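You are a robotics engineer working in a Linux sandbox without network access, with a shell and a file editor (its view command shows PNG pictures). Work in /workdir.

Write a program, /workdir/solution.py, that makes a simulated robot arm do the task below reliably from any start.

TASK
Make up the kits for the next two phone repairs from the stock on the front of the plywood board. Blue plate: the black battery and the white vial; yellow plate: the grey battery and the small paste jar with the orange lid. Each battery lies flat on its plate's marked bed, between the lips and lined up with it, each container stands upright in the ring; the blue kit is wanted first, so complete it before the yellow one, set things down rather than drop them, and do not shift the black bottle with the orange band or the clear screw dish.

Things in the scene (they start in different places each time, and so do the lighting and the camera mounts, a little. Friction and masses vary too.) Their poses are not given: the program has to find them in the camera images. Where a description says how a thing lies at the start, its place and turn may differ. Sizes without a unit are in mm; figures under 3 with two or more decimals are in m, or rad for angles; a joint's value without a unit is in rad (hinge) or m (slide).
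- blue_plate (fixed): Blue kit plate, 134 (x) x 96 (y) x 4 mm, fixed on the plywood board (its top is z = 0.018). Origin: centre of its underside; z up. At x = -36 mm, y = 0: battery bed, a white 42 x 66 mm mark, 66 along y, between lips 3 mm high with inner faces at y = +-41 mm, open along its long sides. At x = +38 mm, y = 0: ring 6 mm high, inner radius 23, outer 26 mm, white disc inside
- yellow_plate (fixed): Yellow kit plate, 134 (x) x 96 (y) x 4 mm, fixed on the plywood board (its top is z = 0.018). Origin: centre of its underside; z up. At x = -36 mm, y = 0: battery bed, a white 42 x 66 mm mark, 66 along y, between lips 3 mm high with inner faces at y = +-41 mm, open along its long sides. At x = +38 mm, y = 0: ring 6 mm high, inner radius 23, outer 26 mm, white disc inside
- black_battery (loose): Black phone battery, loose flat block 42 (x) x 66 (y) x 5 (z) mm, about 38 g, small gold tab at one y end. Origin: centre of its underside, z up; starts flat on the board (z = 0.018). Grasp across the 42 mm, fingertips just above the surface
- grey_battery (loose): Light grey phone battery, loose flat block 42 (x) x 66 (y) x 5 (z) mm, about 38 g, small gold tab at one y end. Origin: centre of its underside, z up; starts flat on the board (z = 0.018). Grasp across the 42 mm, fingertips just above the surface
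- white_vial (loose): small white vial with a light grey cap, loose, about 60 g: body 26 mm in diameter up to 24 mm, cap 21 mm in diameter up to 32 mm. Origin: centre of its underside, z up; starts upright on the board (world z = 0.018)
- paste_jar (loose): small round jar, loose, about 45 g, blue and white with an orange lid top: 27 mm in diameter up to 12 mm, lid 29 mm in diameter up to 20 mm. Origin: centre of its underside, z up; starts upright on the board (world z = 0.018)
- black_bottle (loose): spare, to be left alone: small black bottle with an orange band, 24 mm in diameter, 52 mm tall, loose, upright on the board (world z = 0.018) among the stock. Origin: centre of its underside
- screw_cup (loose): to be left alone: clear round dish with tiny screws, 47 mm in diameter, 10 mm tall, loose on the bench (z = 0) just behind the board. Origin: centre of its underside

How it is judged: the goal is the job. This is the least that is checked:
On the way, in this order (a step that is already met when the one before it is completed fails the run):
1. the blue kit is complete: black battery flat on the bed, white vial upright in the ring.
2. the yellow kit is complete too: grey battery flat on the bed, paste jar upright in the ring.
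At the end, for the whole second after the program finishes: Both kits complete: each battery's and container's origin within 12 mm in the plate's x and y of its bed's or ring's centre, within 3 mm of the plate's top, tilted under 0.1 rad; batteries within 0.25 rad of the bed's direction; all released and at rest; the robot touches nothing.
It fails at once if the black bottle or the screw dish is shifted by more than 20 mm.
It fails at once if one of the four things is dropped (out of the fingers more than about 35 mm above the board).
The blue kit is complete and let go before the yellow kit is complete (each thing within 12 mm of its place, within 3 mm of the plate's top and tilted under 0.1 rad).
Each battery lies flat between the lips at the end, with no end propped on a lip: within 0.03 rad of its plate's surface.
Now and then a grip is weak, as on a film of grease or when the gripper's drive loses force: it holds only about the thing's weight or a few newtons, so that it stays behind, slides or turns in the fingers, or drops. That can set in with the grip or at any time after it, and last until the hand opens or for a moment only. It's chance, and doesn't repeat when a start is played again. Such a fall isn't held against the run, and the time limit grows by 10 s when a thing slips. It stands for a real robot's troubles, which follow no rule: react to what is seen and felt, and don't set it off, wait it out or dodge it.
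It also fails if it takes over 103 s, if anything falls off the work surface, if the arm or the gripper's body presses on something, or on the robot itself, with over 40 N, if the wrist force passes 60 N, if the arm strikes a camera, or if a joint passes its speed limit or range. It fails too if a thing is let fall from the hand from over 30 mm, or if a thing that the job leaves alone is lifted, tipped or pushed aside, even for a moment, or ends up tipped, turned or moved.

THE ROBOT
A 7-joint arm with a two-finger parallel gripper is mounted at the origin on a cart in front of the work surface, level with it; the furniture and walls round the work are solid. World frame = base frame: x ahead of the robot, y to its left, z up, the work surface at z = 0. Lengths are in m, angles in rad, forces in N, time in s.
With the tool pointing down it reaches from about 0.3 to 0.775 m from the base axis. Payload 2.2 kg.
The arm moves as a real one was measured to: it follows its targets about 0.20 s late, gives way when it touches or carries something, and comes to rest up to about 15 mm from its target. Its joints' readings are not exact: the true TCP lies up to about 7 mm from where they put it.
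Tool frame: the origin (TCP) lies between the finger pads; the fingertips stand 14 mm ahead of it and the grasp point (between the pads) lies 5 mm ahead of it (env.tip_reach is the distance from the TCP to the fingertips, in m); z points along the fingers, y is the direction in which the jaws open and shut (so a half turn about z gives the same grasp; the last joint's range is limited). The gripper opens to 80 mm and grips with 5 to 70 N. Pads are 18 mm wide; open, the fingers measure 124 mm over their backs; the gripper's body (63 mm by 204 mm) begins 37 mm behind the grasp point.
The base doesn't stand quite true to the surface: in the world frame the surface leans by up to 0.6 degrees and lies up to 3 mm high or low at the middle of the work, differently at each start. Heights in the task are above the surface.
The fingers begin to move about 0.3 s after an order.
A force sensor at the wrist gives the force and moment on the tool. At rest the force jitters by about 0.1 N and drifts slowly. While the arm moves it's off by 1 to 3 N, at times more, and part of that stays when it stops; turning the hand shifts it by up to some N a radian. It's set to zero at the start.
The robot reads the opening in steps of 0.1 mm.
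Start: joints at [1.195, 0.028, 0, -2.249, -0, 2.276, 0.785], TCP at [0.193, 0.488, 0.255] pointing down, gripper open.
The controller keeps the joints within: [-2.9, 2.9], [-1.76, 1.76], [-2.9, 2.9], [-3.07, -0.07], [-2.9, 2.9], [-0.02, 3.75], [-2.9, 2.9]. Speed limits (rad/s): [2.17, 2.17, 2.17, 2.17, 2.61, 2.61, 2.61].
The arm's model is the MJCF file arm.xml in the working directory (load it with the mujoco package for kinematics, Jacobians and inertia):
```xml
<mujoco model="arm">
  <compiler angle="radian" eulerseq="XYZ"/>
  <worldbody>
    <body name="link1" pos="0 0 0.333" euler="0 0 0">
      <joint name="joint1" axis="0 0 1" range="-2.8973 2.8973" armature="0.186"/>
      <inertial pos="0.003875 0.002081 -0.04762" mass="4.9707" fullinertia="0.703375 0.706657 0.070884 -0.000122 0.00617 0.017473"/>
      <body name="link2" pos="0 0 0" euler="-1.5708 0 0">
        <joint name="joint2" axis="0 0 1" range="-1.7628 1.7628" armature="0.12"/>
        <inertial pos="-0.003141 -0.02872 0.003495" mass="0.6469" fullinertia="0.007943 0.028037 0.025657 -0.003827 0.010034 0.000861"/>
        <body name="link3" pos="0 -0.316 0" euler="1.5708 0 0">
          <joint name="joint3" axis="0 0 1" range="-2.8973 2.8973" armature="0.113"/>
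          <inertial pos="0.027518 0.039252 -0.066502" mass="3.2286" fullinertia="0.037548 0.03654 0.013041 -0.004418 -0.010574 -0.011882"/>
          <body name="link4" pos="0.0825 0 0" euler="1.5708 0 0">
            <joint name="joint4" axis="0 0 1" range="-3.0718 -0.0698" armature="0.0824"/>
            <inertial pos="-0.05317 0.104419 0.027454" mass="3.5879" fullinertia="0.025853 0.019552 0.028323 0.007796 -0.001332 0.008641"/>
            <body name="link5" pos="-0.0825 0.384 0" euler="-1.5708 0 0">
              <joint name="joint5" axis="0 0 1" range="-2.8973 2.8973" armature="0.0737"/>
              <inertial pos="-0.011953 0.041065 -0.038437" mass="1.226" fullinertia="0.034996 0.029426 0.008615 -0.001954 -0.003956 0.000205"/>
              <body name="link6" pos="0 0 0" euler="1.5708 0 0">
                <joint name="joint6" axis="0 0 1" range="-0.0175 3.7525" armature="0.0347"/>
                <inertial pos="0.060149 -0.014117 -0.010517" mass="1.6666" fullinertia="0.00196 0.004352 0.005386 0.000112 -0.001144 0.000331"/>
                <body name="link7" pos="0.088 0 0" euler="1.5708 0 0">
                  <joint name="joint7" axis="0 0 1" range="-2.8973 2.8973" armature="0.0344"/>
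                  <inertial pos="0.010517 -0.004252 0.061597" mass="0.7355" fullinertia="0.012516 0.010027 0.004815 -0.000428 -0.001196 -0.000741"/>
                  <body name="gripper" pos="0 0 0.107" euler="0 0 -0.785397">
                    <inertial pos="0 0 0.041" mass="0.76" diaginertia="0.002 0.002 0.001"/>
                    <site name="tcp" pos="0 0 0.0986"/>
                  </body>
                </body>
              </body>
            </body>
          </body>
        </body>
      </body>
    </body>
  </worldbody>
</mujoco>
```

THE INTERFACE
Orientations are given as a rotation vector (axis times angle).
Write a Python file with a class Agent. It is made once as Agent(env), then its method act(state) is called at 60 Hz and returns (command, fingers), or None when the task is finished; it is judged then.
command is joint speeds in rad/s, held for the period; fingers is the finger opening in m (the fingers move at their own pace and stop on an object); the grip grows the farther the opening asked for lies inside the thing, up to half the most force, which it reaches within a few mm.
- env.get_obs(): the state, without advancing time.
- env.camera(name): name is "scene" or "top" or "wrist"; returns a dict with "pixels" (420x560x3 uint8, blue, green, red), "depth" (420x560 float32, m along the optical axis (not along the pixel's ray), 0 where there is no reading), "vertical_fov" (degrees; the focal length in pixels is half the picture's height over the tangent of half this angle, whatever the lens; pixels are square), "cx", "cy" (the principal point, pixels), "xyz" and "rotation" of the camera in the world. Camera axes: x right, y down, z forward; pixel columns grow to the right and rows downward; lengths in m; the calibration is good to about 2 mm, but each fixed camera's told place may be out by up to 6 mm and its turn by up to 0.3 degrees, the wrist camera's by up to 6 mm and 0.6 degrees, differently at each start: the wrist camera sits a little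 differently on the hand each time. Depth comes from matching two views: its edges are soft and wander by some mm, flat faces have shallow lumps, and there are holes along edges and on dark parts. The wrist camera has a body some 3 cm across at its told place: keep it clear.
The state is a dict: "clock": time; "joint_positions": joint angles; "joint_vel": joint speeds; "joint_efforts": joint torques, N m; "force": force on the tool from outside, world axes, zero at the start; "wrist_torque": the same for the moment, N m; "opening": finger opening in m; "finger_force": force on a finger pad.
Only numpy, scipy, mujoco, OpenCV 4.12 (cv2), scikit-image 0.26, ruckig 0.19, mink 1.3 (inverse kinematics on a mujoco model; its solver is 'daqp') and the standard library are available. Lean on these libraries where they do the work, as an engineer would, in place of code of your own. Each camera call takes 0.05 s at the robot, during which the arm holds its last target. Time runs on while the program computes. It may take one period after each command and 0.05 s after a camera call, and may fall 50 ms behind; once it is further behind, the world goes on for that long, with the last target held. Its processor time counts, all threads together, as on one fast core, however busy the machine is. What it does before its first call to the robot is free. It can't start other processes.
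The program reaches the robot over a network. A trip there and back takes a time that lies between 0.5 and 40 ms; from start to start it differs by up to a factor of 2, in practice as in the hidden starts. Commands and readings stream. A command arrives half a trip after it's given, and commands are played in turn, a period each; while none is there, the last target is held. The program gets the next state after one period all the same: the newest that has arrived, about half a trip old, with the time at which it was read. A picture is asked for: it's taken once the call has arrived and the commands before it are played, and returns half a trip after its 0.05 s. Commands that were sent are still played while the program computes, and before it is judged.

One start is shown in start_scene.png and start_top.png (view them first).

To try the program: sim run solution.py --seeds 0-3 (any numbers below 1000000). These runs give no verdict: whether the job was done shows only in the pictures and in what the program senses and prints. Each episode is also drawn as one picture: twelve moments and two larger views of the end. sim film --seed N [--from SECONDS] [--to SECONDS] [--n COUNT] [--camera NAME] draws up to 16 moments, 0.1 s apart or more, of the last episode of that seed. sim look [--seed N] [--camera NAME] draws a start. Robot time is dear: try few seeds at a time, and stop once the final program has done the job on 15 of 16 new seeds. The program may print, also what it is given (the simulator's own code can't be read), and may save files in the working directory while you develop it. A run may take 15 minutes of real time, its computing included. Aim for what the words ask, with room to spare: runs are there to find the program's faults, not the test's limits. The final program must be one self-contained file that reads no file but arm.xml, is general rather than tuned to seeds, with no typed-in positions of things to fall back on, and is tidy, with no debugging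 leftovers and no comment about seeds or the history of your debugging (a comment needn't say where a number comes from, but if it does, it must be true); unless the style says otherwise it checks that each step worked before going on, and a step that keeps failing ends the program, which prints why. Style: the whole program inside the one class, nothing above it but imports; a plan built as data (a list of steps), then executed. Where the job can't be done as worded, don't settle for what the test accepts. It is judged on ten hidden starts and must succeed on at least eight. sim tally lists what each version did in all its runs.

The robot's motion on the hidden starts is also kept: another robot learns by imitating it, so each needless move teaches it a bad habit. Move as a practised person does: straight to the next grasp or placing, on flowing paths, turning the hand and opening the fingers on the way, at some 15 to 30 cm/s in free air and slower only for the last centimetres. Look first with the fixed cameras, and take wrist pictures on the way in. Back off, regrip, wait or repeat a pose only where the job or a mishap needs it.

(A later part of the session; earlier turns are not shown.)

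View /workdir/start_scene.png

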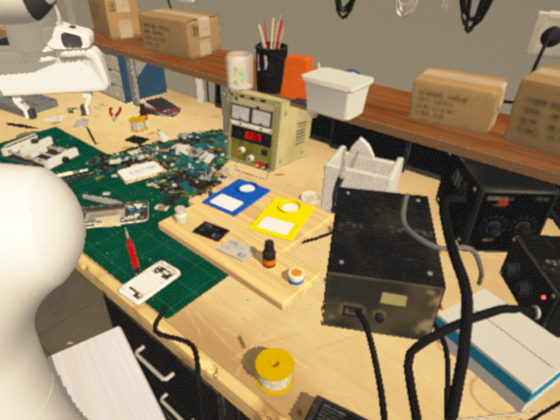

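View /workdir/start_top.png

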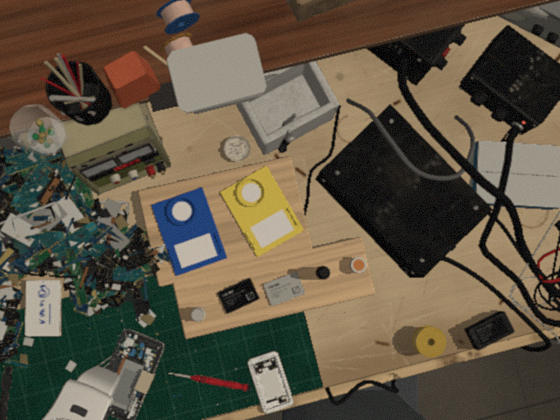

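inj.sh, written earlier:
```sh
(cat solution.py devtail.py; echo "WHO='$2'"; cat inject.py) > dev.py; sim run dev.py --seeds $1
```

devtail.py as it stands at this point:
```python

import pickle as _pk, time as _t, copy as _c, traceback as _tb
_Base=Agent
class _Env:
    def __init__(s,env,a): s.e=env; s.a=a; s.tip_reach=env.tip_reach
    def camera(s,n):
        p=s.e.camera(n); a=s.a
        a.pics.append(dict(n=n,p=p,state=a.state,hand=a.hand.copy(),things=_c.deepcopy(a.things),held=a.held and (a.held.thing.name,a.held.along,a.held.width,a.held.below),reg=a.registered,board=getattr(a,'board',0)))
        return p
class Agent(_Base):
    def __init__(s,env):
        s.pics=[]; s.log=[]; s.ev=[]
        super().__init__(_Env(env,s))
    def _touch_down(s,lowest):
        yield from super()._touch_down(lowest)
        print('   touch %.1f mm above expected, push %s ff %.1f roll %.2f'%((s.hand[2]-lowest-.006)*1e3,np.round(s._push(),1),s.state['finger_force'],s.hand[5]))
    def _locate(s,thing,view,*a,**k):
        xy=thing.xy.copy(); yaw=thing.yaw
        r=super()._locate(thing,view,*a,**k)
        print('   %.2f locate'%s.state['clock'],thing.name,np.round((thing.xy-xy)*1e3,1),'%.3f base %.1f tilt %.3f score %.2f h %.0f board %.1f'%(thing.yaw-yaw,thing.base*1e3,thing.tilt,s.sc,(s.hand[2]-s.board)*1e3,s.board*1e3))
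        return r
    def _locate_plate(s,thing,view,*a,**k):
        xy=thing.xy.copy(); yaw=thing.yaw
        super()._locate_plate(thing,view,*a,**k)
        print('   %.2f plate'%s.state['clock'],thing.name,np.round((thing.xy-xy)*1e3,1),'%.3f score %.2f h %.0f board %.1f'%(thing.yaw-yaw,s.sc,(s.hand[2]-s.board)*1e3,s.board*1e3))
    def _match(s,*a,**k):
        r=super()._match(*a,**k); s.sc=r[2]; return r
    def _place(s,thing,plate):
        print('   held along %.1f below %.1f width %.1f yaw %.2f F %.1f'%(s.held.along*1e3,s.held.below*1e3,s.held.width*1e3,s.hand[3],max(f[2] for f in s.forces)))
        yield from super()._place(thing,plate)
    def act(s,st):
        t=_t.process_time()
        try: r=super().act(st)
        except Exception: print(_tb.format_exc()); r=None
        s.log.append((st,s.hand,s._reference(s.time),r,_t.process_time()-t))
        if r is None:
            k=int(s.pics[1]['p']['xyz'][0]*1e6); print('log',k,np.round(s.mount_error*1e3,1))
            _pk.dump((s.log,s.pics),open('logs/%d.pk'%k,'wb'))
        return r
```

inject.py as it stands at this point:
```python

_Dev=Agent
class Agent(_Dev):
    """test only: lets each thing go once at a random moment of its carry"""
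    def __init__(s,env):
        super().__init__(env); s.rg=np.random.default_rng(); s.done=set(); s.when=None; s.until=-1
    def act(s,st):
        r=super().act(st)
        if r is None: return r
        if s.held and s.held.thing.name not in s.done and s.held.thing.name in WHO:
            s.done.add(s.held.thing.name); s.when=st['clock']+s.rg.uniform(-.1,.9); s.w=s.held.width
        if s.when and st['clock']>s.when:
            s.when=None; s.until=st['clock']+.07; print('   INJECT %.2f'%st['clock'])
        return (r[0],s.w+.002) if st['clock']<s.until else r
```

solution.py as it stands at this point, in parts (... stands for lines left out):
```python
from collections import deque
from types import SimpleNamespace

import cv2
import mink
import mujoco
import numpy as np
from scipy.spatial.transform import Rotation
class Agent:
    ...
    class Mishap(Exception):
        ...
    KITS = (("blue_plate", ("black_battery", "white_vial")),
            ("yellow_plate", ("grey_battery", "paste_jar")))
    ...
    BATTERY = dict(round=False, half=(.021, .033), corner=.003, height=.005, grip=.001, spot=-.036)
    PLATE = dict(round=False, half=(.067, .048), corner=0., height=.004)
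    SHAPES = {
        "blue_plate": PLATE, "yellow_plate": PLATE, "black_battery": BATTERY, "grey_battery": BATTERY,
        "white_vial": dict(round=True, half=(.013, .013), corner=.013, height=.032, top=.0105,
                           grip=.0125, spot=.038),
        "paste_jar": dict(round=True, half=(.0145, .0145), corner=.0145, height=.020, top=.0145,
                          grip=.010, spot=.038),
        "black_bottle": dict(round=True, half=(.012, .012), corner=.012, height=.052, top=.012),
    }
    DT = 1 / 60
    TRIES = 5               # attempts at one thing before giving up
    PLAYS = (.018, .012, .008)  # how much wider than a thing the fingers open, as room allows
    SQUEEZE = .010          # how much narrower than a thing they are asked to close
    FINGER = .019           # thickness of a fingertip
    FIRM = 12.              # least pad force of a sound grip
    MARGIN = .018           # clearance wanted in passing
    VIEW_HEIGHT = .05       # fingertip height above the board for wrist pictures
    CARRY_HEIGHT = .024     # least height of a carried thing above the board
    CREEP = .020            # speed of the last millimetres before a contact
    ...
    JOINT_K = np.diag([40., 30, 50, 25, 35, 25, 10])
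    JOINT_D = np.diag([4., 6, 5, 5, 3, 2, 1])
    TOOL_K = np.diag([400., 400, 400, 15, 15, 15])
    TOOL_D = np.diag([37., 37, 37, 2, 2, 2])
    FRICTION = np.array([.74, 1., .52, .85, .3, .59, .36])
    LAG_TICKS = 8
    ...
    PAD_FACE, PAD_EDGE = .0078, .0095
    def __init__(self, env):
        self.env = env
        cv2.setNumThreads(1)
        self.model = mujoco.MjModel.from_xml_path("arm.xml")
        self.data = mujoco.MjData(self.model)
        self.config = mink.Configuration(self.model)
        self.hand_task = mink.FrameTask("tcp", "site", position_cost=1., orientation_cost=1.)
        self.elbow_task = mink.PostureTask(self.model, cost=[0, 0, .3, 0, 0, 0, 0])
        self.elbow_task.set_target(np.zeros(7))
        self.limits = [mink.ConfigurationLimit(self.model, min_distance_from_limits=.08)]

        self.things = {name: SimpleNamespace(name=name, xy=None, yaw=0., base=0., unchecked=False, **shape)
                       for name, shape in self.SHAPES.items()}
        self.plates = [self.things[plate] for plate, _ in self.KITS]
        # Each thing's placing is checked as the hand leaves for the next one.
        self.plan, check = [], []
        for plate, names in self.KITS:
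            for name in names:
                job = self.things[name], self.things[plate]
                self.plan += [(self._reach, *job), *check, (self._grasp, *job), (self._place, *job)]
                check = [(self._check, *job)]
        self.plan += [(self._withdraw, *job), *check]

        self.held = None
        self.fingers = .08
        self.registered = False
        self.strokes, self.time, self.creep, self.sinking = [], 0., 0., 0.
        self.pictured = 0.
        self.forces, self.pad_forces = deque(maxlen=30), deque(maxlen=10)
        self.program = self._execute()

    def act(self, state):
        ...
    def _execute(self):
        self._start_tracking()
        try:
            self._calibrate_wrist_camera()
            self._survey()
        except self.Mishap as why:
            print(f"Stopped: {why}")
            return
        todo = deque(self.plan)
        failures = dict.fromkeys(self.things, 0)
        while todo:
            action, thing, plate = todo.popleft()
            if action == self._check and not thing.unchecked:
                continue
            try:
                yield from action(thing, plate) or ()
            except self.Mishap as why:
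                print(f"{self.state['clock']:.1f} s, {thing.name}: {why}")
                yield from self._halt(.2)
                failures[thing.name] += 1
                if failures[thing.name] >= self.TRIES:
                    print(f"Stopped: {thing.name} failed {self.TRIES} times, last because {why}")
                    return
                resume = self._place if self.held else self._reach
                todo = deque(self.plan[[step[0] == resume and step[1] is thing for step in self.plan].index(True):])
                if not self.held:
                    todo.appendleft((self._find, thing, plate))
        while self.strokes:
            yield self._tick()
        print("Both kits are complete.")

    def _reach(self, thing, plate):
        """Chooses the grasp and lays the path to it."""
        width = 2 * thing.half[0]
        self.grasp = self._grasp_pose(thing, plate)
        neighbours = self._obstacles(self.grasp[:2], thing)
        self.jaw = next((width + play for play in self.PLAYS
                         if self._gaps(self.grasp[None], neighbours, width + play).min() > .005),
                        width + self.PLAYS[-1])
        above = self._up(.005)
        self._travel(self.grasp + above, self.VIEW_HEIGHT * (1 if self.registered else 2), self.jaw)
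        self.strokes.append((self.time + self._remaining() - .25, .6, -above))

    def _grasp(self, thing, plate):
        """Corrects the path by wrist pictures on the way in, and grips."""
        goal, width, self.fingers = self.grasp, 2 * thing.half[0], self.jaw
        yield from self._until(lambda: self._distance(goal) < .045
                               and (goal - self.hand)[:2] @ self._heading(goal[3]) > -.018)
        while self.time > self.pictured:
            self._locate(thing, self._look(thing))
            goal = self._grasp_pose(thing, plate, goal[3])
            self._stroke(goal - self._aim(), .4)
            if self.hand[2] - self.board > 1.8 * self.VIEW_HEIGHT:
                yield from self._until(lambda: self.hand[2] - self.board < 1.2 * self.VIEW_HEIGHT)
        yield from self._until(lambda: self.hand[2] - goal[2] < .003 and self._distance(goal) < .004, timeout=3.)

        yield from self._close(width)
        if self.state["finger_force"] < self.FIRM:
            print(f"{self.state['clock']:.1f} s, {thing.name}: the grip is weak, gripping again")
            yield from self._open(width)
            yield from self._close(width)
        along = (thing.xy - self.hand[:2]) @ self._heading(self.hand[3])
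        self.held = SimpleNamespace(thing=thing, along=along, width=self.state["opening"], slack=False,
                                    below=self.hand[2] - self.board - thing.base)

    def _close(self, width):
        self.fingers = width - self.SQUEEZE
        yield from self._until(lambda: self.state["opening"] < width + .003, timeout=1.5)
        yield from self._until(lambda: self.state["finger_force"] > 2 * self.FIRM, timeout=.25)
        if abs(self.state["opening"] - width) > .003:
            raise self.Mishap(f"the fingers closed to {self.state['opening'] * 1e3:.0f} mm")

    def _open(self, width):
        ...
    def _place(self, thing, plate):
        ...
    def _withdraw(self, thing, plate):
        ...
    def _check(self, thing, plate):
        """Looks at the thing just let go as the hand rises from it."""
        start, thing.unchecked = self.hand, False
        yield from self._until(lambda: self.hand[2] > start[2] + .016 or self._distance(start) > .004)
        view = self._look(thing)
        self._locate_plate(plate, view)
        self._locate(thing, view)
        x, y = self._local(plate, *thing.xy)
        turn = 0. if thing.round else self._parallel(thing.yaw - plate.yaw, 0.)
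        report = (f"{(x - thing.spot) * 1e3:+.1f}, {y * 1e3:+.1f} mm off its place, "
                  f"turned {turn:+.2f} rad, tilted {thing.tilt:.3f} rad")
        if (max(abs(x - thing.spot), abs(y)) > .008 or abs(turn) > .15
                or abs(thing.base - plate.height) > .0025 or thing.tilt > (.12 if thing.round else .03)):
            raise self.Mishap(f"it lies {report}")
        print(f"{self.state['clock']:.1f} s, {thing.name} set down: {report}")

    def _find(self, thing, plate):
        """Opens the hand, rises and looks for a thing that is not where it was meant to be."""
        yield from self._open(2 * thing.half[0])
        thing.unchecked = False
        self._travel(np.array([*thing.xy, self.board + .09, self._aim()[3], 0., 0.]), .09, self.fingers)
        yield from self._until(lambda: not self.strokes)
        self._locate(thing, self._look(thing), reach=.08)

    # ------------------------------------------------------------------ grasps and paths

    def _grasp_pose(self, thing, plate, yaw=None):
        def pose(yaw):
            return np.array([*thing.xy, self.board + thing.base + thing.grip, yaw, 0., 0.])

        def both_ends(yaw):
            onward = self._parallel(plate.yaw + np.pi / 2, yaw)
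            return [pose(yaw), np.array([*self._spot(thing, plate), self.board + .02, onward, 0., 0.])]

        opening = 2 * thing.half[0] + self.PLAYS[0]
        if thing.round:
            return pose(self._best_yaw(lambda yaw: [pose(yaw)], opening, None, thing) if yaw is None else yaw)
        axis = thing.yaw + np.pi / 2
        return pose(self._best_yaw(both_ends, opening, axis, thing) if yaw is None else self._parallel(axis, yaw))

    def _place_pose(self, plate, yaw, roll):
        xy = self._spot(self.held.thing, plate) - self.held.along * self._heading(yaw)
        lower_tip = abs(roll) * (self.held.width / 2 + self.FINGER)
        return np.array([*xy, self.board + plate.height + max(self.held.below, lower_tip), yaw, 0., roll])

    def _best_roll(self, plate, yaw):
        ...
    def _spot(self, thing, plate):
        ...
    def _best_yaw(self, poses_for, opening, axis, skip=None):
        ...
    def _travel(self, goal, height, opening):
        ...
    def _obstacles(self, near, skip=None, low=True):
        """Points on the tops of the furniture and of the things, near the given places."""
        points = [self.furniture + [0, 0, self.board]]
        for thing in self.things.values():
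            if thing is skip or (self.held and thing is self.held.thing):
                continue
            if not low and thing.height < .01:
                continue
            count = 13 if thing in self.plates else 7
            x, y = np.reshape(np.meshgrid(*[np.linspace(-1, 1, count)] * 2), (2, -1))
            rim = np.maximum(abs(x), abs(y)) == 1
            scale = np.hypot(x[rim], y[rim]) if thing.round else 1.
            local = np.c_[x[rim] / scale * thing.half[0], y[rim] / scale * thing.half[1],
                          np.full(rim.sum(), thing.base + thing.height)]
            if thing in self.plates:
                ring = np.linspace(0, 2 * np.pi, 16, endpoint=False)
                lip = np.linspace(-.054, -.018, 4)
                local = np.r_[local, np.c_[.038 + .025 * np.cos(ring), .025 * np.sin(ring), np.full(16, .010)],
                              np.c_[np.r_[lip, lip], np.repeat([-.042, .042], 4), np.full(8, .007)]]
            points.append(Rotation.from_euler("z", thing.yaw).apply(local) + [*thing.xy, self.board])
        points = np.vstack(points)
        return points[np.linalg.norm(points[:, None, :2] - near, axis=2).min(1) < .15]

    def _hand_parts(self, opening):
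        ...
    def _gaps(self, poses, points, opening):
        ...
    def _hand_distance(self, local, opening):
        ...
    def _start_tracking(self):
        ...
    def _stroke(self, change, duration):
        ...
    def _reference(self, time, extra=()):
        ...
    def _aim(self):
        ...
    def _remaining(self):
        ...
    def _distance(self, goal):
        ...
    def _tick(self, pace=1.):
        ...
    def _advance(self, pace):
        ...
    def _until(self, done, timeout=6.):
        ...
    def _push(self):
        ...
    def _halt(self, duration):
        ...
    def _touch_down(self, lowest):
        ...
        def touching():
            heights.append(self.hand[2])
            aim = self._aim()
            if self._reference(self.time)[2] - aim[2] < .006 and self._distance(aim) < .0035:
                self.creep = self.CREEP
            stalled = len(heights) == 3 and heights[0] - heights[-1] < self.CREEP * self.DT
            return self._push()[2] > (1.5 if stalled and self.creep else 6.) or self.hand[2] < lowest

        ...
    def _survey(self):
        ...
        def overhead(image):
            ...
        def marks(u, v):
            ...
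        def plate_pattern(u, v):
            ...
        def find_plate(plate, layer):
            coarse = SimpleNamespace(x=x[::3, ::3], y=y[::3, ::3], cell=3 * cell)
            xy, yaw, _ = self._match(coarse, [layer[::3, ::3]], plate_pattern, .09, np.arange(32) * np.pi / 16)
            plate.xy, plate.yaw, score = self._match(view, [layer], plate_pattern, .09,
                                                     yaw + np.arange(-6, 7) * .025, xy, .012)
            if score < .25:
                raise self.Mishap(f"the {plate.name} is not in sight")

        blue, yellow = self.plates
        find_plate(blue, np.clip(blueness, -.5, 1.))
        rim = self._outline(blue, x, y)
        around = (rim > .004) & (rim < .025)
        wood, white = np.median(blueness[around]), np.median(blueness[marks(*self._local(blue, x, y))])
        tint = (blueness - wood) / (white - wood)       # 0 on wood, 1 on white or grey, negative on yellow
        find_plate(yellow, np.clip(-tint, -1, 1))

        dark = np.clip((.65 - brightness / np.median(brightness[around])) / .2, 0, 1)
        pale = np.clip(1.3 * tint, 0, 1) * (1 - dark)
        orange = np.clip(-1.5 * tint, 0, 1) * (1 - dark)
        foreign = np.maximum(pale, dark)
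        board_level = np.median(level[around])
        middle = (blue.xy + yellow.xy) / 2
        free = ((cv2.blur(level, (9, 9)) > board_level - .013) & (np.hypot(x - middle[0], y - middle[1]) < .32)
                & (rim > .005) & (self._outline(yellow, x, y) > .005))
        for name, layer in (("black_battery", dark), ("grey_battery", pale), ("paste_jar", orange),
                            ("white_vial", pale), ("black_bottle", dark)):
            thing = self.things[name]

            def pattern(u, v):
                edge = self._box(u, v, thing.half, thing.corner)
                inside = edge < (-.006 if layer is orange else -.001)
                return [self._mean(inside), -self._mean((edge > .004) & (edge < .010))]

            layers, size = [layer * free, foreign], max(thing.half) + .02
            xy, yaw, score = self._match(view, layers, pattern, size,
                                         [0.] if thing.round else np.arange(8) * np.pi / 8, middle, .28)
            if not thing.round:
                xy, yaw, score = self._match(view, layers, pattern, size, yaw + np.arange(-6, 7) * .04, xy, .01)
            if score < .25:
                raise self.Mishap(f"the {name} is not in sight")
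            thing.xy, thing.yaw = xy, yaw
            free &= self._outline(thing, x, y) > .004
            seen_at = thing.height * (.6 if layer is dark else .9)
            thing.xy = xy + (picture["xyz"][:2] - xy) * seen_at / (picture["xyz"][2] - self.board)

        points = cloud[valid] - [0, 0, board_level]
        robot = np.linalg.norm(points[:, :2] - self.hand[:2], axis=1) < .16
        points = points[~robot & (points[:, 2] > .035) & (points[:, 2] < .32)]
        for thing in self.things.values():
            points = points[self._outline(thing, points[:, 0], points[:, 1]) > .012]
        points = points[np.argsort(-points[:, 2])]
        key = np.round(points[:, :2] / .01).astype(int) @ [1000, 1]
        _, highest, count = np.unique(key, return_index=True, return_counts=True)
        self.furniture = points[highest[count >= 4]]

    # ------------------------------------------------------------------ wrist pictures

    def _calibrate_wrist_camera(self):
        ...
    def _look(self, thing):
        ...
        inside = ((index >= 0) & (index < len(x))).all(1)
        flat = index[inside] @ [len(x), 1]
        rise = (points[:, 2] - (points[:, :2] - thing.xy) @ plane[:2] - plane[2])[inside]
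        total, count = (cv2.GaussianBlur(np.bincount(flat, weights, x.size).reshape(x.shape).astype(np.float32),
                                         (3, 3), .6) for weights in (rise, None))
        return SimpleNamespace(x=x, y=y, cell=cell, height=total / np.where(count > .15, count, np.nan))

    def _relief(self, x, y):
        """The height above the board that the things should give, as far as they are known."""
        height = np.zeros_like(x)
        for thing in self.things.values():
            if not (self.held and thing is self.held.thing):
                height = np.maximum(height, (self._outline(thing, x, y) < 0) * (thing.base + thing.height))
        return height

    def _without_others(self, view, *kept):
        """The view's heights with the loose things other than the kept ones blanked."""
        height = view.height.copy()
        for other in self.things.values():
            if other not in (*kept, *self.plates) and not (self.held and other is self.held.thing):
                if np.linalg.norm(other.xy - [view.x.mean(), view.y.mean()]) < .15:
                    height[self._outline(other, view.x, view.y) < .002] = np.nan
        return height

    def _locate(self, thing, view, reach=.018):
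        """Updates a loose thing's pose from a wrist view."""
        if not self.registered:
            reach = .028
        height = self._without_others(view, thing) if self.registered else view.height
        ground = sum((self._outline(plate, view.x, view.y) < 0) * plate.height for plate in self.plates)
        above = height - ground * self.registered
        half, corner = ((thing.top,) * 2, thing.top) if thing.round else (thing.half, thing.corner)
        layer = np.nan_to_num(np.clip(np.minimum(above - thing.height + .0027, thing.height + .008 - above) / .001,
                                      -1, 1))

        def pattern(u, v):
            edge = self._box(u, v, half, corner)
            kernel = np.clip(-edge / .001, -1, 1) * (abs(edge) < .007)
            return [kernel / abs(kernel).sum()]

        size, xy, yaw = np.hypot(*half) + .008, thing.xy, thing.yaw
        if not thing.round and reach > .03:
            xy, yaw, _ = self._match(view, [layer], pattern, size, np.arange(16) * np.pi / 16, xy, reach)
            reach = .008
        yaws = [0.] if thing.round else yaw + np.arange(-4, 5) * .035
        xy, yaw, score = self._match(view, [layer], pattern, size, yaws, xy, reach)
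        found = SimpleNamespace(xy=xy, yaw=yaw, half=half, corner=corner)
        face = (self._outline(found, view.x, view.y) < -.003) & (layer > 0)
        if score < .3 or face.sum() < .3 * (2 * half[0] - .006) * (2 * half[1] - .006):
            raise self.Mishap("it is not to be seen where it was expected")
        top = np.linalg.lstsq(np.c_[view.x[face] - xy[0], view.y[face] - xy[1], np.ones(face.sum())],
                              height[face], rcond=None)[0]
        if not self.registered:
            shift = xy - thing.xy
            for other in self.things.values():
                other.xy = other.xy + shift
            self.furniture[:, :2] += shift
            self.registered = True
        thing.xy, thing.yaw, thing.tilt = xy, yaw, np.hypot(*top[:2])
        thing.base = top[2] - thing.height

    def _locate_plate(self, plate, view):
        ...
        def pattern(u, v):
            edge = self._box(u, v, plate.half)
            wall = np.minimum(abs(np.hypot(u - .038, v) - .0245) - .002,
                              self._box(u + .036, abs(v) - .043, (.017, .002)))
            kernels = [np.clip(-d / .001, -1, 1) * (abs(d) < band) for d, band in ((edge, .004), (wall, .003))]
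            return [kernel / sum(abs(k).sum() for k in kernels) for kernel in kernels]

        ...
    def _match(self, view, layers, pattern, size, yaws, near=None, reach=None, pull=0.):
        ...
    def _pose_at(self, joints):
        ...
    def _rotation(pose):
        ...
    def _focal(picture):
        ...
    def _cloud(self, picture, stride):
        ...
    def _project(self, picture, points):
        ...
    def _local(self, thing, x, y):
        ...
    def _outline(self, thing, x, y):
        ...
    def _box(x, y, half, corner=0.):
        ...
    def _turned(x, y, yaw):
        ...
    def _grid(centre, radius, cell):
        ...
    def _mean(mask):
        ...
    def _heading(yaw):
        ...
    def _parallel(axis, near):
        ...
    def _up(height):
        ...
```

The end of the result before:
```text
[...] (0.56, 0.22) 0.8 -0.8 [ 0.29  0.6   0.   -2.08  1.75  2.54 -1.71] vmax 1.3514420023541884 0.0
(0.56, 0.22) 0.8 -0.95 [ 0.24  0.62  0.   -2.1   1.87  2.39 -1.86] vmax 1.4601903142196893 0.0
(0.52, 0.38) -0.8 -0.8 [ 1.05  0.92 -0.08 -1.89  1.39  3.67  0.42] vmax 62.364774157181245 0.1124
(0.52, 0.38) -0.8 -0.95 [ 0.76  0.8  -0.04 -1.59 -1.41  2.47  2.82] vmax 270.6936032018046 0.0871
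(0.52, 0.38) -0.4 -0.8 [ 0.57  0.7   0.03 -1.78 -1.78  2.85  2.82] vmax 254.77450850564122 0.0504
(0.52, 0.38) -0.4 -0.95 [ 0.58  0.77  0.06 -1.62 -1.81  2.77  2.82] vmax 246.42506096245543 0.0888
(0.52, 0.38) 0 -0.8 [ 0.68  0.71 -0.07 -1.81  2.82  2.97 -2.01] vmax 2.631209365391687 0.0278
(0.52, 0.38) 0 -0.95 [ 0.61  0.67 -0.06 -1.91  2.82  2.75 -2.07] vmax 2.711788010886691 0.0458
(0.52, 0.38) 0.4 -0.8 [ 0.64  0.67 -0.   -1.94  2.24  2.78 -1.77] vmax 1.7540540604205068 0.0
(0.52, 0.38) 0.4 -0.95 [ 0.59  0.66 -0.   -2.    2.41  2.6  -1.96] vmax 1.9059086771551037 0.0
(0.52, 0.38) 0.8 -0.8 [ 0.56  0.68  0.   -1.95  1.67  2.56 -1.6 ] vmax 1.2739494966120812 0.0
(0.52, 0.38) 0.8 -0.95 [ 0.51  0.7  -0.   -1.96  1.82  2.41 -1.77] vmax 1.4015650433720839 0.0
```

```bash
cd /workdir; python - <<'E'
s=open('solution.py').read()
def rep(a,b):
    global s
    assert s.count(a)==1,(a,s.count(a))
    s=s.replace(a,b)
def between(a,b,new):
    global s
    i=s.index(a); j=s.index(b,i); s=s[:i]+new+s[j:]
rep("yaw=0., base=0., unchecked=False, **shape)","yaw=0., base=0., slope=np.zeros(2),\n                                             unchecked=False, **shape)")
rep("""                if failures[thing.name] >= self.TRIES:
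                    print(f"Stopped: {thing.name} failed {self.TRIES} times, last because {why}")
""","""                if action == self._find or failures[thing.name] >= self.TRIES:
                    print(f"Stopped after {failures[thing.name]} failures with the {thing.name}: {why}")
""")
between("        width = 2 * thing.half[0]\n        self.grasp =","        above = self._up(.005)","""        width = 2 * thing.half[0]
        level = self._level_grasp(thing, self._grasp_yaw(thing, plate))
        neighbours = self._obstacles(level[:2], thing)
        self.jaw = next((width + play for play in self.PLAYS
                         if self._gaps(level[None], neighbours, width + play).min() > .005),
                        width + self.PLAYS[-1])
        self.grasp = self._fitted_grasp(thing, level[3])
""")
rep("""            goal = self._grasp_pose(thing, plate, goal[3])
""","""            goal = self._fitted_grasp(thing, goal[3] if thing.round else self._parallel(thing.yaw + np.pi / 2, goal[3]))
""")
between("        along = (thing.xy - self.hand[:2])","    def _close",'''        along, _, below = ([*thing.xy, self.board + thing.base] - self.hand[:3]) @ self._rotation(self.hand)
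        self.held = SimpleNamespace(thing=thing, along=along, below=below, width=self.state["opening"], slack=False)

''')
between("    def _grasp_pose(","    def _place_pose",'''    def _grasp_yaw(self, thing, plate):
        opening = 2 * thing.half[0] + self.PLAYS[0]
        if thing.round:
            return self._best_yaw(lambda yaw: [self._level_grasp(thing, yaw)], opening, None, thing)

        def both_ends(yaw):
            onward = self._parallel(plate.yaw + np.pi / 2, yaw)
            return [self._level_grasp(thing, yaw), [*self._spot(thing, plate), self.board + .02, onward, 0., 0.]]

        return self._best_yaw(both_ends, opening, thing.yaw + np.pi / 2, thing)

    def _level_grasp(self, thing, yaw):
        return np.array([*thing.xy, self.board + thing.base + thing.grip, yaw, 0., 0.])

    def _fitted_grasp(self, thing, yaw):
        """The grasp adapted to a thing that has come to lie aslant or against an edge."""
        pose = self._level_grasp(thing, yaw)
        if np.linalg.norm(thing.slope) > (.1 if thing.round else .02):
            pose[4] = -np.arctan(thing.slope @ self._heading(yaw))
            pose[:2] -= thing.grip * thing.slope
        if thing.round:
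            return pose

        # Of these shifts and rolls, take the one in which the fingertips get lowest down the battery's sides.
        shifts, rolls = np.reshape(np.meshgrid(np.arange(-3, 4) * .006, np.arange(-8, 9) * .03), (2, -1))
        poses = pose + np.outer(shifts, [*self._rotation(pose)[:, 0], 0, 0, 0]) + np.outer(rolls, np.eye(6)[5])
        sweep = np.linspace(thing.half[0], self.jaw / 2 + self.FINGER + .001, 9)
        soles = np.array([(x, side * y, 0) for x in (-.01, 0, .01) for side in (-1, 1) for y in sweep])
        x, y, z = np.moveaxis(poses[:, None, :3] + soles @ self._rotation(poses).transpose(0, 2, 1), -1, 0)
        lifts = np.maximum(0, (self.board + self._relief(x, y, thing) + .0005 - z).max(1))
        underside = self.board + thing.base + np.stack([x - thing.xy[0], y - thing.xy[1]], -1) @ thing.slope
        up_the_side = (z + lifts[:, None] - underside)[:, ::len(sweep)].max(1)
        best = np.argmin(np.maximum(up_the_side, .002) + .02 * abs(shifts) + .002 * abs(rolls))
        return poses[best] + self._up(lifts[best])

''')
between("    def _relief(","    def _without_others",'''    def _relief(self, x, y, skip=None):
        """The height above the board that the things should give, as far as they are known."""
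        height = np.zeros_like(x)
        for thing in self._standing(skip):
            height = np.maximum(height, (self._outline(thing, x, y) < 0) * (thing.base + thing.height))
            if thing in self.plates:
                ring, lips = self._plate_walls(*self._local(thing, x, y))
                height = np.maximum(height, np.maximum(.010 * (ring < 0), .007 * (lips < 0)))
        return height

    def _plate_walls(self, x, y):
        """Signed distances to the ring and to the lips, in a plate's frame."""
        return abs(np.hypot(x - .038, y) - .0245) - .002, self._box(x + .036, abs(y) - .043, (.017, .002))

    def _standing(self, skip=None):
        """The things that are not in the hand."""
        return [thing for thing in self.things.values()
                if thing is not skip and not (self.held and thing is self.held.thing)]

''')
between("    def _without_others","    def _locate(",'''    def _without_others(self, view, kept=None):
        """The view's heights with all loose things but the kept one blanked."""
        height = view.height.copy()
        for other in self._standing(kept):
            if other not in self.plates and np.linalg.norm(other.xy - [view.x.mean(), view.y.mean()]) < .2:
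                height[self._outline(other, view.x, view.y) < .002] = np.nan
        return height

''')
between("            wall = np.minimum(abs(","            kernels = [","            wall = np.minimum(*self._plate_walls(u, v))\n")
rep("""        for thing in self.things.values():
            if thing is skip or (self.held and thing is self.held.thing):
                continue
""","""        for thing in self._standing(skip):
""")
rep("""        thing.xy, thing.yaw, thing.tilt = xy, yaw, np.hypot(*top[:2])
        thing.base = top[2] - thing.height
""","""        thing.yaw, thing.slope, thing.base = yaw, top[:2], top[2] - thing.height
        thing.xy = xy + thing.height * thing.slope * (np.linalg.norm(thing.slope) > .1)
""")
rep("{thing.tilt:.3f} rad","{tilt:.3f} rad"); rep("thing.tilt > (","tilt > (")
rep("        report = (","        tilt = np.linalg.norm(thing.slope)\n        report = (")
rep("if score < .3 or face","if score < (.55 if reach > .03 else .3) or face")
between("        self._travel(np.array([*thing.xy, self.board + .09","    # ------------------------------------------------------------------ grasps",'''        for height, reach in ((.09, .07), (.17, .115)):
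            self._travel(np.array([*thing.xy, self.board + height, self._aim()[3], 0., 0.]), height, self.fingers)
            yield from self._until(lambda: not self.strokes)
            with suppress(self.Mishap):
                return self._locate(thing, self._look(thing), reach)
        raise self.Mishap(f"it is not to be seen {'upright' if thing.round else 'flat'} on the board near where it was")

''')
rep("from types import","from contextlib import suppress\nfrom types import")
open('solution.py','w').write(s)
E
sed -i 's/thing.tilt,/np.linalg.norm(thing.slope),/' devtail.py
sed -i "s/yaw %.2f F %.1f'%(/yaw %.2f p %.2f r %.2f F %.1f'%(/; s/s.hand\[3\],max(f/*s.hand[3:],max(f/" devtail.py
sed -i 's/uniform(-.1,.9)/uniform(.25,.55)/' inject.py
sh inj.sh 11-14 "black_battery grey_battery" | grep -v -e ' plate ' -e vial -e jar
```

```text
seed 11: ran (33.66 s, 0.33 s of it while the program computed)
  peaks (forces smoothed over 0.04 s; joint_speed as a share of its limit): {'wrist_N': 8.97, 'joint_speed': 0.63}
  printed:
       1.76 locate black_battery [16.6  2.9] 0.038 base -0.1 tilt 0.003 score 0.93 h 104 board 16.6
       2.14 locate black_battery [-1.  -1.3] -0.008 base -0.1 tilt 0.002 score 0.96 h 59 board 16.7
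       held along -0.0 below 1.0 width 41.5 yaw 2.08 p 0.00 r 0.00 F 6.9
       INJECT 3.64
    4.2 s, black_battery: it slipped out of the fingers
       5.92 locate black_battery [-24.7  14.3] -0.167 base 4.6 tilt 0.223 score 0.88 h 94 board 17.3
       held along -0.3 below 1.7 width 41.1 yaw 1.91 p -0.00 r -0.12 F 0.7
       touch 1.4 mm above expected, push [ 0.3 -0.2 -0.2] ff 0.0 roll -0.13
       8.72 locate black_battery [-4.8  1.9] 0.006 base 4.7 tilt 0.214 score 0.63 h 15 board 17.7
    8.7 s, black_battery: it lies -27.6, +38.5 mm off its place, turned -0.01 rad, tilted 0.214 rad
       9.94 locate black_battery [ 2.5 -1.3] -0.021 base 4.6 tilt 0.225 score 0.85 h 91 board 17.1
       held along -0.8 below 1.2 width 41.2 yaw 1.90 p -0.00 r -0.12 F 0.5
       touch -0.8 mm above expected, push [-1.4 -1.4  7.6] ff 35.0 roll -0.00
       13.62 locate black_battery [0.1 1.5] -0.018 base 3.9 tilt 0.001 score 0.64 h 15 board 17.5
    13.6 s, black_battery set down: +0.7, -0.1 mm off its place, turned -0.01 rad, tilted 0.001 rad
       held along 0.1 below 12.6 width 25.3 yaw 1.93 p 0.00 r 0.00 F 0.7
       touch 1.0 mm above expected, push [-3.6  1.   9.3] ff 35.0 roll 0.00
       18.82 locate grey_battery [-1.9 -3.8] 0.007 base -0.0 tilt 0.001 score 0.91 h 48 board 15.9
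       held along 0.2 below 1.8 width 41.5 yaw 1.88 p 0.00 r -0.00 F 5.5
       INJECT 20.49
    21.0 s, grey_battery: it slipped out of the fingers
       22.68 locate grey_battery [ -7.3 -17.6] 0.014 base -0.2 tilt 0.003 score 0.95 h 90 board 17.0
       held along 0.5 below 3.6 width 41.1 yaw 1.89 p -0.00 r -0.03 F 0.3
       touch -1.5 mm above expected, push [ 0.1 -0.1  1.5] ff 35.0 roll -0.00
       26.99 locate grey_battery [0.4 0.2] -0.002 base 4.0 tilt 0.002 score 0.92 h 21 board 17.2
    27.0 s, grey_battery set down: +0.9, +0.0 mm off its place, turned -0.01 rad, tilted 0.002 rad
       held along -0.5 below 9.6 width 27.6 yaw 1.82 p 0.00 r 0.00 F 0.5
       touch 0.5 mm above expected, push [-0.5 -0.7  2.9] ff 35.0 roll -0.00
    Both kits are complete.
    log 395663 [-5.   2.   1.1]
seed 12: ran (29.84 s, 0.5 s of it while the program computed)
  peaks (forces smoothed over 0.04 s; joint_speed as a share of its limit): {'wrist_N': 3.74, 'joint_speed': 0.68}
  printed:
       1.95 locate black_battery [ 6.2 -5. ] 0.028 base 0.0 tilt 0.003 score 0.95 h 99 board 21.1
       2.32 locate black_battery [-0.3 -1. ] -0.009 base -0.0 tilt 0.002 score 0.96 h 58 board 20.8
       held along 0.0 below 0.4 width 41.5 yaw 2.19 p 0.00 r 0.00 F 3.1
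       INJECT 3.97
    4.5 s, black_battery: it slipped out of the fingers
       6.20 locate black_battery [-4.8 -0.4] -0.120 base 3.9 tilt 0.002 score 0.93 h 92 board 21.8
       held along -1.0 below 1.8 width 41.2 yaw 2.06 p -0.00 r 0.00 F 0.6
       touch -0.9 mm above expected, push [-1.  -1.   4.4] ff 35.0 roll 0.10
       9.92 locate black_battery [-0.3  0.3] 0.002 base 3.9 tilt 0.002 score 0.91 h 24 board 21.0
    9.9 s, black_battery set down: -0.8, -1.4 mm off its place, turned +0.01 rad, tilted 0.002 rad
       held along -0.3 below 12.2 width 25.3 yaw 1.96 p -0.00 r 0.00 F 0.6
       touch 0.9 mm above expected, push [-0.1  0.1  1.6] ff 35.0 roll 0.00
       15.82 locate grey_battery [-0.7 -1.3] 0.009 base -0.1 tilt 0.005 score 0.96 h 48 board 21.0
       held along -0.9 below 1.5 width 41.4 yaw 1.97 p -0.00 r -0.00 F 0.5
       INJECT 17.71
    18.2 s, grey_battery: it slipped out of the fingers
       19.96 locate grey_battery [-5.8 -2. ] -0.015 base 3.8 tilt 0.006 score 0.96 h 92 board 22.5
       held along 0.4 below 1.7 width 41.2 yaw 1.95 p -0.00 r 0.00 F 0.6
       touch -0.3 mm above expected, push [-4.4 -1.8 17.1] ff 35.0 roll -0.00
       23.66 locate grey_battery [-0.3  0.2] -0.013 base 3.9 tilt 0.002 score 0.87 h 16 board 21.9
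    23.7 s, grey_battery set down: -1.2, +1.3 mm off its place, turned +0.02 rad, tilted 0.002 rad
       held along -0.7 below 9.5 width 27.6 yaw 2.31 p -0.00 r 0.00 F 0.3
       touch -0.0 mm above expected, push [-4.6 -2.3 15.7] ff 35.0 roll 0.00
    Both kits are complete.
    log 395499 [ 2.5  1.  -4.5]
seed 13: ran (20.03 s, 0.34 s of it while the program computed)
  peaks (forces smoothed over 0.04 s; joint_speed as a share of its limit): {'wrist_N': 4.56, 'joint_speed': 0.69}
  printed:
       1.74 locate black_battery [ 3.9 -1.7] 0.007 base -0.0 tilt 0.004 score 0.95 h 98 board 22.0
       2.09 locate black_battery [-0.5 -1. ] -0.001 base -0.1 tilt 0.001 score 0.96 h 60 board 21.8
       held along -0.3 below 0.4 width 41.4 yaw 2.20 p 0.00 r 0.00 F 0.6
       INJECT 3.52
    4.1 s, black_battery: it slipped out of the fingers
       5.82 locate black_battery [-28.  -27.8] -0.105 base 1.9 tilt 0.100 score 0.91 h 93 board 22.0
       held along -0.1 below 2.4 width 40.8 yaw 2.09 p -0.01 r -0.06 F 0.4
    7.8 s, black_battery: it slipped out of the fingers
       9.50 locate black_battery [-3.7 -0.8] -0.019 base -0.2 tilt 0.005 score 0.94 h 91 board 22.1
    11.5 s, black_battery: the fingers closed to 32 mm
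       13.09 locate black_battery [2.2 1. ] -0.069 base -0.1 tilt 0.001 score 0.96 h 91 board 22.1
    15.1 s, black_battery: the fingers closed to 32 mm
       16.66 locate black_battery [ 0. -0.] 0.001 base -0.1 tilt 0.001 score 0.95 h 91 board 22.0
    18.7 s, black_battery: the fingers closed to 32 mm
    Stopped after 5 failures with the black_battery: the fingers closed to 32 mm
    log 431658 [ 0.1  3.6 -3.4]
seed 14: ran (19.93 s, 0.35 s of it while the program computed)
  peaks (forces smoothed over 0.04 s; joint_speed as a share of its limit): {'wrist_N': 14.62, 'joint_speed': 0.52}
  printed:
       2.09 locate black_battery [ 7.9 -6.5] 0.016 base -0.1 tilt 0.003 score 0.95 h 100 board 20.5
       2.49 locate black_battery [-0.3 -1. ] 0.012 base -0.1 tilt 0.004 score 0.96 h 60 board 20.2
       held along -0.1 below 0.4 width 41.4 yaw 1.91 p 0.00 r 0.00 F 2.9
       INJECT 4.08
    4.6 s, black_battery: it slipped out of the fingers
       6.29 locate black_battery [ -9.2 -20.7] 0.161 base -0.2 tilt 0.003 score 0.94 h 91 board 20.8
    8.2 s, black_battery: the fingers closed to 32 mm
       9.80 locate black_battery [-0.3 -0.4] -0.009 base -0.2 tilt 0.001 score 0.95 h 91 board 20.7
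    11.7 s, black_battery: the fingers closed to 32 mm
       13.26 locate black_battery [7.6 2.9] 0.073 base -0.1 tilt 0.001 score 0.96 h 91 board 20.7
    15.2 s, black_battery: the fingers closed to 32 mm
       16.72 locate black_battery [ 0.8 -0.3] 0.035 base -0.2 tilt 0.003 score 0.95 h 90 board 20.8
    18.6 s, black_battery: the fingers closed to 32 mm
    Stopped after 5 failures with the black_battery: the fingers closed to 32 mm
    log 393502 [-2.1  2.4 -2.5]
seed 11 drawn, picture: /workdir/pics/film_30_11.png
seed 12 drawn, picture: /workdir/pics/film_30_12.png
seed 13 drawn, picture: /workdir/pics/film_30_13.png
seed 14 drawn, picture: /workdir/pics/film_30_14.png
4 run
```

```bash
cd /workdir; python - <<'E'
s=open('solution.py').read()
def rep(a,b):
    global s
    assert s.count(a)==1,(a,s.count(a))
    s=s.replace(a,b)
def between(a,b,new):
    global s
    i=s.index(a); j=s.index(b,i); s=s[:i]+new+s[j:]
rep("""                    todo.appendleft((self._find, thing, plate))
""","""                    todo = deque([(self._find, thing, plate), (self._slide_clear, thing, plate)]) + todo
""")
rep("self.grasp = self._fitted_grasp(thing, level[3])","self.grasp, _ = self._fitted_grasp(thing, level[3], self.jaw)")
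rep("""            goal = self._fitted_grasp(thing, goal[3] if thing.round else self._parallel(thing.yaw + np.pi / 2, goal[3]))
""","""            yaw = goal[3] if thing.round else self._parallel(thing.yaw + np.pi / 2, goal[3])
            goal, _ = self._fitted_grasp(thing, yaw, self.jaw)
""")
rep('''thing, yaw):
        """The grasp adapted to a thing that has come to lie aslant or against an edge."""''','''thing, yaw, opening):
        """The grasp adapted to a thing that lies aslant or by an edge, and how far up its side the tips stay."""''')
rep("        if thing.round:\n            return pose\n","        if thing.round:\n            return pose, thing.grip\n")
rep("self.jaw / 2 + self.FINGER","opening / 2 + self.FINGER")
rep("return poses[best] + self._up(lifts[best])","return poses[best] + self._up(lifts[best]), up_the_side[best]")
rep("    # ------------------------------------------------------------------ grasps and paths\n",'''    def _slide_clear(self, thing, plate):
        """If an edge keeps the fingers from a fallen battery's sides, slides it away under the fingertips."""
        yaw = self._parallel(thing.yaw + np.pi / 2, self._aim()[3])
        if thing.round or self._fitted_grasp(thing, yaw, 2 * thing.half[0] + self.PLAYS[-1])[1] < .0022:
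            return
        shift = self._free_shift(thing)
        if shift is None:
            return
        print(f"{self.state['clock']:.1f} s, {thing.name}: sliding it clear of an edge")
        self.fingers = 0.
        top = self._level_grasp(thing, yaw) + self._up(thing.height)
        self._stroke(top + self._up(.008) - self._aim(), 1.)
        yield from self._touch_down(top[2] - .008)
        trim = self.trim
        self._stroke(self._up(-.005), .4)
        self.strokes.append((self.time + .3, 1., np.array([*shift, 0, 0, 0, 0])))
        yield from self._until(lambda: not self.strokes)
        thing.xy, self.trim = thing.xy + shift, trim
        yield from self._find(thing, plate)

    # ------------------------------------------------------------------ grasps and paths

    def _free_shift(self, thing):
        """The shortest unobstructed slide, by preference towards the stock, that frees a battery's sides."""
        def relief(half, shift):
            x, y = self._turned(*np.meshgrid(*[np.linspace(-h, h, 17) for h in half]), -thing.yaw)
            return self._relief(x + thing.xy[0] + shift[0], y + thing.xy[1] + shift[1], thing)

        body, fingers = np.array(thing.half), (thing.half[0] + self.FINGER + .012, .014)
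        resting = max(thing.base, relief(body - .003, (0, 0)).max()) + .001
        shifts = [length * self._heading(angle) for length in (.02, .03, .045) for angle in np.arange(12) * np.pi / 6]
        for shift in sorted(shifts, key=lambda s: np.linalg.norm(s) + .7 * np.linalg.norm(thing.xy + s - thing.home)):
            if (relief(fingers, shift).max() <= relief(body, shift).min()
                    and all(relief(body - .001, shift * part).max() <= resting
                            and relief(body + .008, shift * part).max() < .018 for part in (.5, 1.))):
                return shift
        return None
""" '''[:-4])
rep("            thing.xy, thing.yaw = xy, yaw\n            free","            thing.xy, thing.home, thing.yaw = xy, xy, yaw\n            free")
rep("""            return self._push()[2] > (1.5 if stalled and self.creep else 6.) or self.hand[2] < lowest
""","""            felt = self._push()[2] > (1.5 if stalled and self.creep else 6.)
            return self._distance(aim) < .012 and (felt or self.hand[2] < lowest)
""")
rep("reach = .028","reach = .03")
open('solution.py','w').write(s)
E
sed -i 's/uniform(.25,.55)/uniform(.25,.42)/' inject.py
sh inj.sh 13-15 "black_battery grey_battery" | grep -v -e ' plate ' -e vial -e jar
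```

```text
seed 13: ran (23.87 s, 0.34 s of it while the program computed)
  peaks (forces smoothed over 0.04 s; joint_speed as a share of its limit): {'wrist_N': 8.48, 'joint_speed': 0.69}
  printed:
       1.69 locate black_battery [ 4.2 -1.5] 0.007 base -0.1 tilt 0.002 score 0.95 h 98 board 22.1
       2.04 locate black_battery [-0.9 -0.9] 0.006 base -0.1 tilt 0.001 score 0.96 h 60 board 21.8
       held along 0.0 below 0.4 width 41.4 yaw 2.20 p 0.00 r 0.00 F 0.5
       INJECT 3.55
    4.1 s, black_battery: it slipped out of the fingers
       5.82 locate black_battery [-17.3 -18.1] -0.180 base 4.0 tilt 0.171 score 0.87 h 93 board 22.0
    5.8 s, black_battery: sliding it clear of an edge
       touch 1.5 mm above expected, push [-2.6 -0.9  8. ] ff 4.4 roll 0.00
       10.43 locate black_battery [21.   8.5] 0.031 base 3.9 tilt 0.005 score 0.96 h 86 board 22.1
    12.2 s, black_battery: the fingers closed to 32 mm
       13.76 locate black_battery [4.6 1.6] -0.001 base 3.9 tilt 0.003 score 0.96 h 89 board 22.1
    15.6 s, black_battery: the fingers closed to 32 mm
       17.18 locate black_battery [-0.1  0. ] 0.004 base 3.9 tilt 0.001 score 0.95 h 90 board 22.1
    19.0 s, black_battery: the fingers closed to 32 mm
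       20.59 locate black_battery [-0. -0.] -0.003 base 3.9 tilt 0.001 score 0.96 h 90 board 22.1
    22.5 s, black_battery: the fingers closed to 32 mm
    Stopped after 5 failures with the black_battery: the fingers closed to 32 mm
    log 431658 [ 0.1  3.6 -3.4]
seed 14: ran (29.03 s, 0.24 s of it while the program computed)
  peaks (forces smoothed over 0.04 s; joint_speed as a share of its limit): {'wrist_N': 3.58, 'joint_speed': 0.61}
  printed:
       1.98 locate black_battery [ 8.2 -6.6] 0.008 base -0.1 tilt 0.005 score 0.96 h 100 board 20.6
       2.38 locate black_battery [-0.5 -1.1] 0.008 base -0.1 tilt 0.002 score 0.96 h 60 board 20.2
       held along -0.1 below 0.4 width 41.4 yaw 1.91 p 0.00 r 0.00 F 2.7
       INJECT 3.78
    4.3 s, black_battery: it slipped out of the fingers
       6.00 locate black_battery [ -9.5 -22.2] 0.030 base 2.4 tilt 0.075 score 0.85 h 90 board 20.7
       held along 0.7 below 1.3 width 41.2 yaw 1.94 p -0.06 r 0.00 F 0.2
       touch 0.3 mm above expected, push [-1.9 -0.8  5.8] ff 35.0 roll -0.00
       10.05 locate black_battery [ 1.  -0.4] -0.000 base 3.9 tilt 0.004 score 0.64 h 17 board 20.2
    10.1 s, black_battery set down: -0.4, +1.7 mm off its place, turned -0.01 rad, tilted 0.004 rad
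       held along -0.3 below 12.6 width 25.1 yaw 2.16 p -0.00 r 0.00 F 0.6
       touch 0.3 mm above expected, push [-3.1 -0.9  7.9] ff 35.0 roll -0.00
       15.18 locate grey_battery [0.4 0.2] 0.009 base -0.1 tilt 0.005 score 0.95 h 59 board 19.4
       held along -0.4 below 1.5 width 41.3 yaw 1.73 p -0.00 r -0.00 F 0.2
       INJECT 16.91
    17.4 s, grey_battery: it slipped out of the fingers
       19.11 locate grey_battery [-22.1  11.8] 0.103 base -0.1 tilt 0.004 score 0.95 h 90 board 20.7
       held along -0.1 below 1.4 width 41.1 yaw 1.83 p 0.00 r 0.00 F 0.2
       touch -0.2 mm above expected, push [-1.9 -0.7  4.4] ff 35.0 roll -0.00
       23.23 locate grey_battery [-0.  0.] -0.007 base 3.9 tilt 0.000 score 0.67 h 17 board 20.7
    23.2 s, grey_battery set down: +0.6, -0.7 mm off its place, turned -0.01 rad, tilted 0.000 rad
       held along -0.8 below 9.5 width 27.7 yaw 2.00 p -0.00 r 0.00 F 0.5
       touch -0.5 mm above expected, push [-0.4 -0.5  2.7] ff 35.0 roll -0.00
    Both kits are complete.
    log 393502 [-2.1  2.4 -2.5]
seed 15: ran (37.61 s, 0.42 s of it while the program computed)
  peaks (forces smoothed over 0.04 s; joint_speed as a share of its limit): {'wrist_N': 10.93, 'joint_speed': 0.57}
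  printed:
       2.08 locate black_battery [ 7.4 -3.7] 0.024 base -0.0 tilt 0.004 score 0.94 h 103 board 18.4
       2.50 locate black_battery [-0.8 -0.2] -0.005 base -0.0 tilt 0.003 score 0.96 h 59 board 18.4
       held along 0.6 below 0.1 width 41.5 yaw 2.04 p 0.00 r 0.00 F 0.3
       INJECT 3.98
    4.5 s, black_battery: it slipped out of the fingers
       6.28 locate black_battery [-17.   -4.1] -0.088 base 3.9 tilt 0.004 score 0.86 h 93 board 18.9
       held along -0.7 below 1.6 width 41.3 yaw 1.96 p 0.00 r 0.00 F 0.6
    8.6 s, black_battery: it slipped out of the fingers
       10.23 locate black_battery [-4.4 -2.2] -0.013 base 3.9 tilt 0.003 score 0.90 h 92 board 18.9
       held along 0.6 below 1.0 width 41.4 yaw 1.94 p 0.00 r 0.00 F 0.6
       touch -1.3 mm above expected, push [-3.2 -0.9 13.2] ff 35.0 roll 0.00
       13.98 locate black_battery [-0.6  1.4] -0.030 base 3.9 tilt 0.000 score 0.81 h 15 board 19.2
    14.0 s, black_battery set down: -1.0, +2.9 mm off its place, turned -0.02 rad, tilted 0.000 rad
       held along 0.5 below 12.0 width 25.2 yaw 1.92 p -0.00 r 0.00 F 0.7
       touch 1.1 mm above expected, push [-2.3 -0.4  6.4] ff 35.0 roll 0.00
       18.93 locate grey_battery [-0.1 -1.3] 0.033 base -0.1 tilt 0.001 score 0.96 h 47 board 18.5
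       held along 0.5 below 1.5 width 41.4 yaw 2.05 p -0.00 r 0.00 F 0.6
       INJECT 20.61
    21.2 s, grey_battery: it slipped out of the fingers
       22.88 locate grey_battery [-20.1 -14.6] 0.025 base 3.7 tilt 0.169 score 0.88 h 93 board 19.7
    24.9 s, grey_battery: the fingers closed to 32 mm
       26.51 locate grey_battery [-10.8  -6. ] -0.056 base 2.3 tilt 0.120 score 0.93 h 90 board 19.5
       held along 1.1 below 0.9 width 41.3 yaw 2.02 p 0.00 r -0.06 F 0.5
       touch -3.3 mm above expected, push [-2.6 -2.4  8.5] ff 42.2 roll 0.10
       30.57 locate grey_battery [-0.9  0.8] 0.006 base 4.0 tilt 0.001 score 0.92 h 24 board 19.6
    30.6 s, grey_battery set down: -2.3, +0.7 mm off its place, turned -0.01 rad, tilted 0.001 rad
       held along 0.6 below 9.4 width 27.6 yaw 2.23 p 0.00 r 0.00 F 0.7
       touch 0.8 mm above expected, push [-0.5 -0.1  1.9] ff 35.0 roll 0.00
    Both kits are complete.
    log 401085 [ 0.3 -4.3 -2.7]
seed 13 drawn, picture: /workdir/pics/film_33_13.png
seed 14 drawn, picture: /workdir/pics/film_33_14.png
seed 15 drawn, picture: /workdir/pics/film_33_15.png
3 run
```

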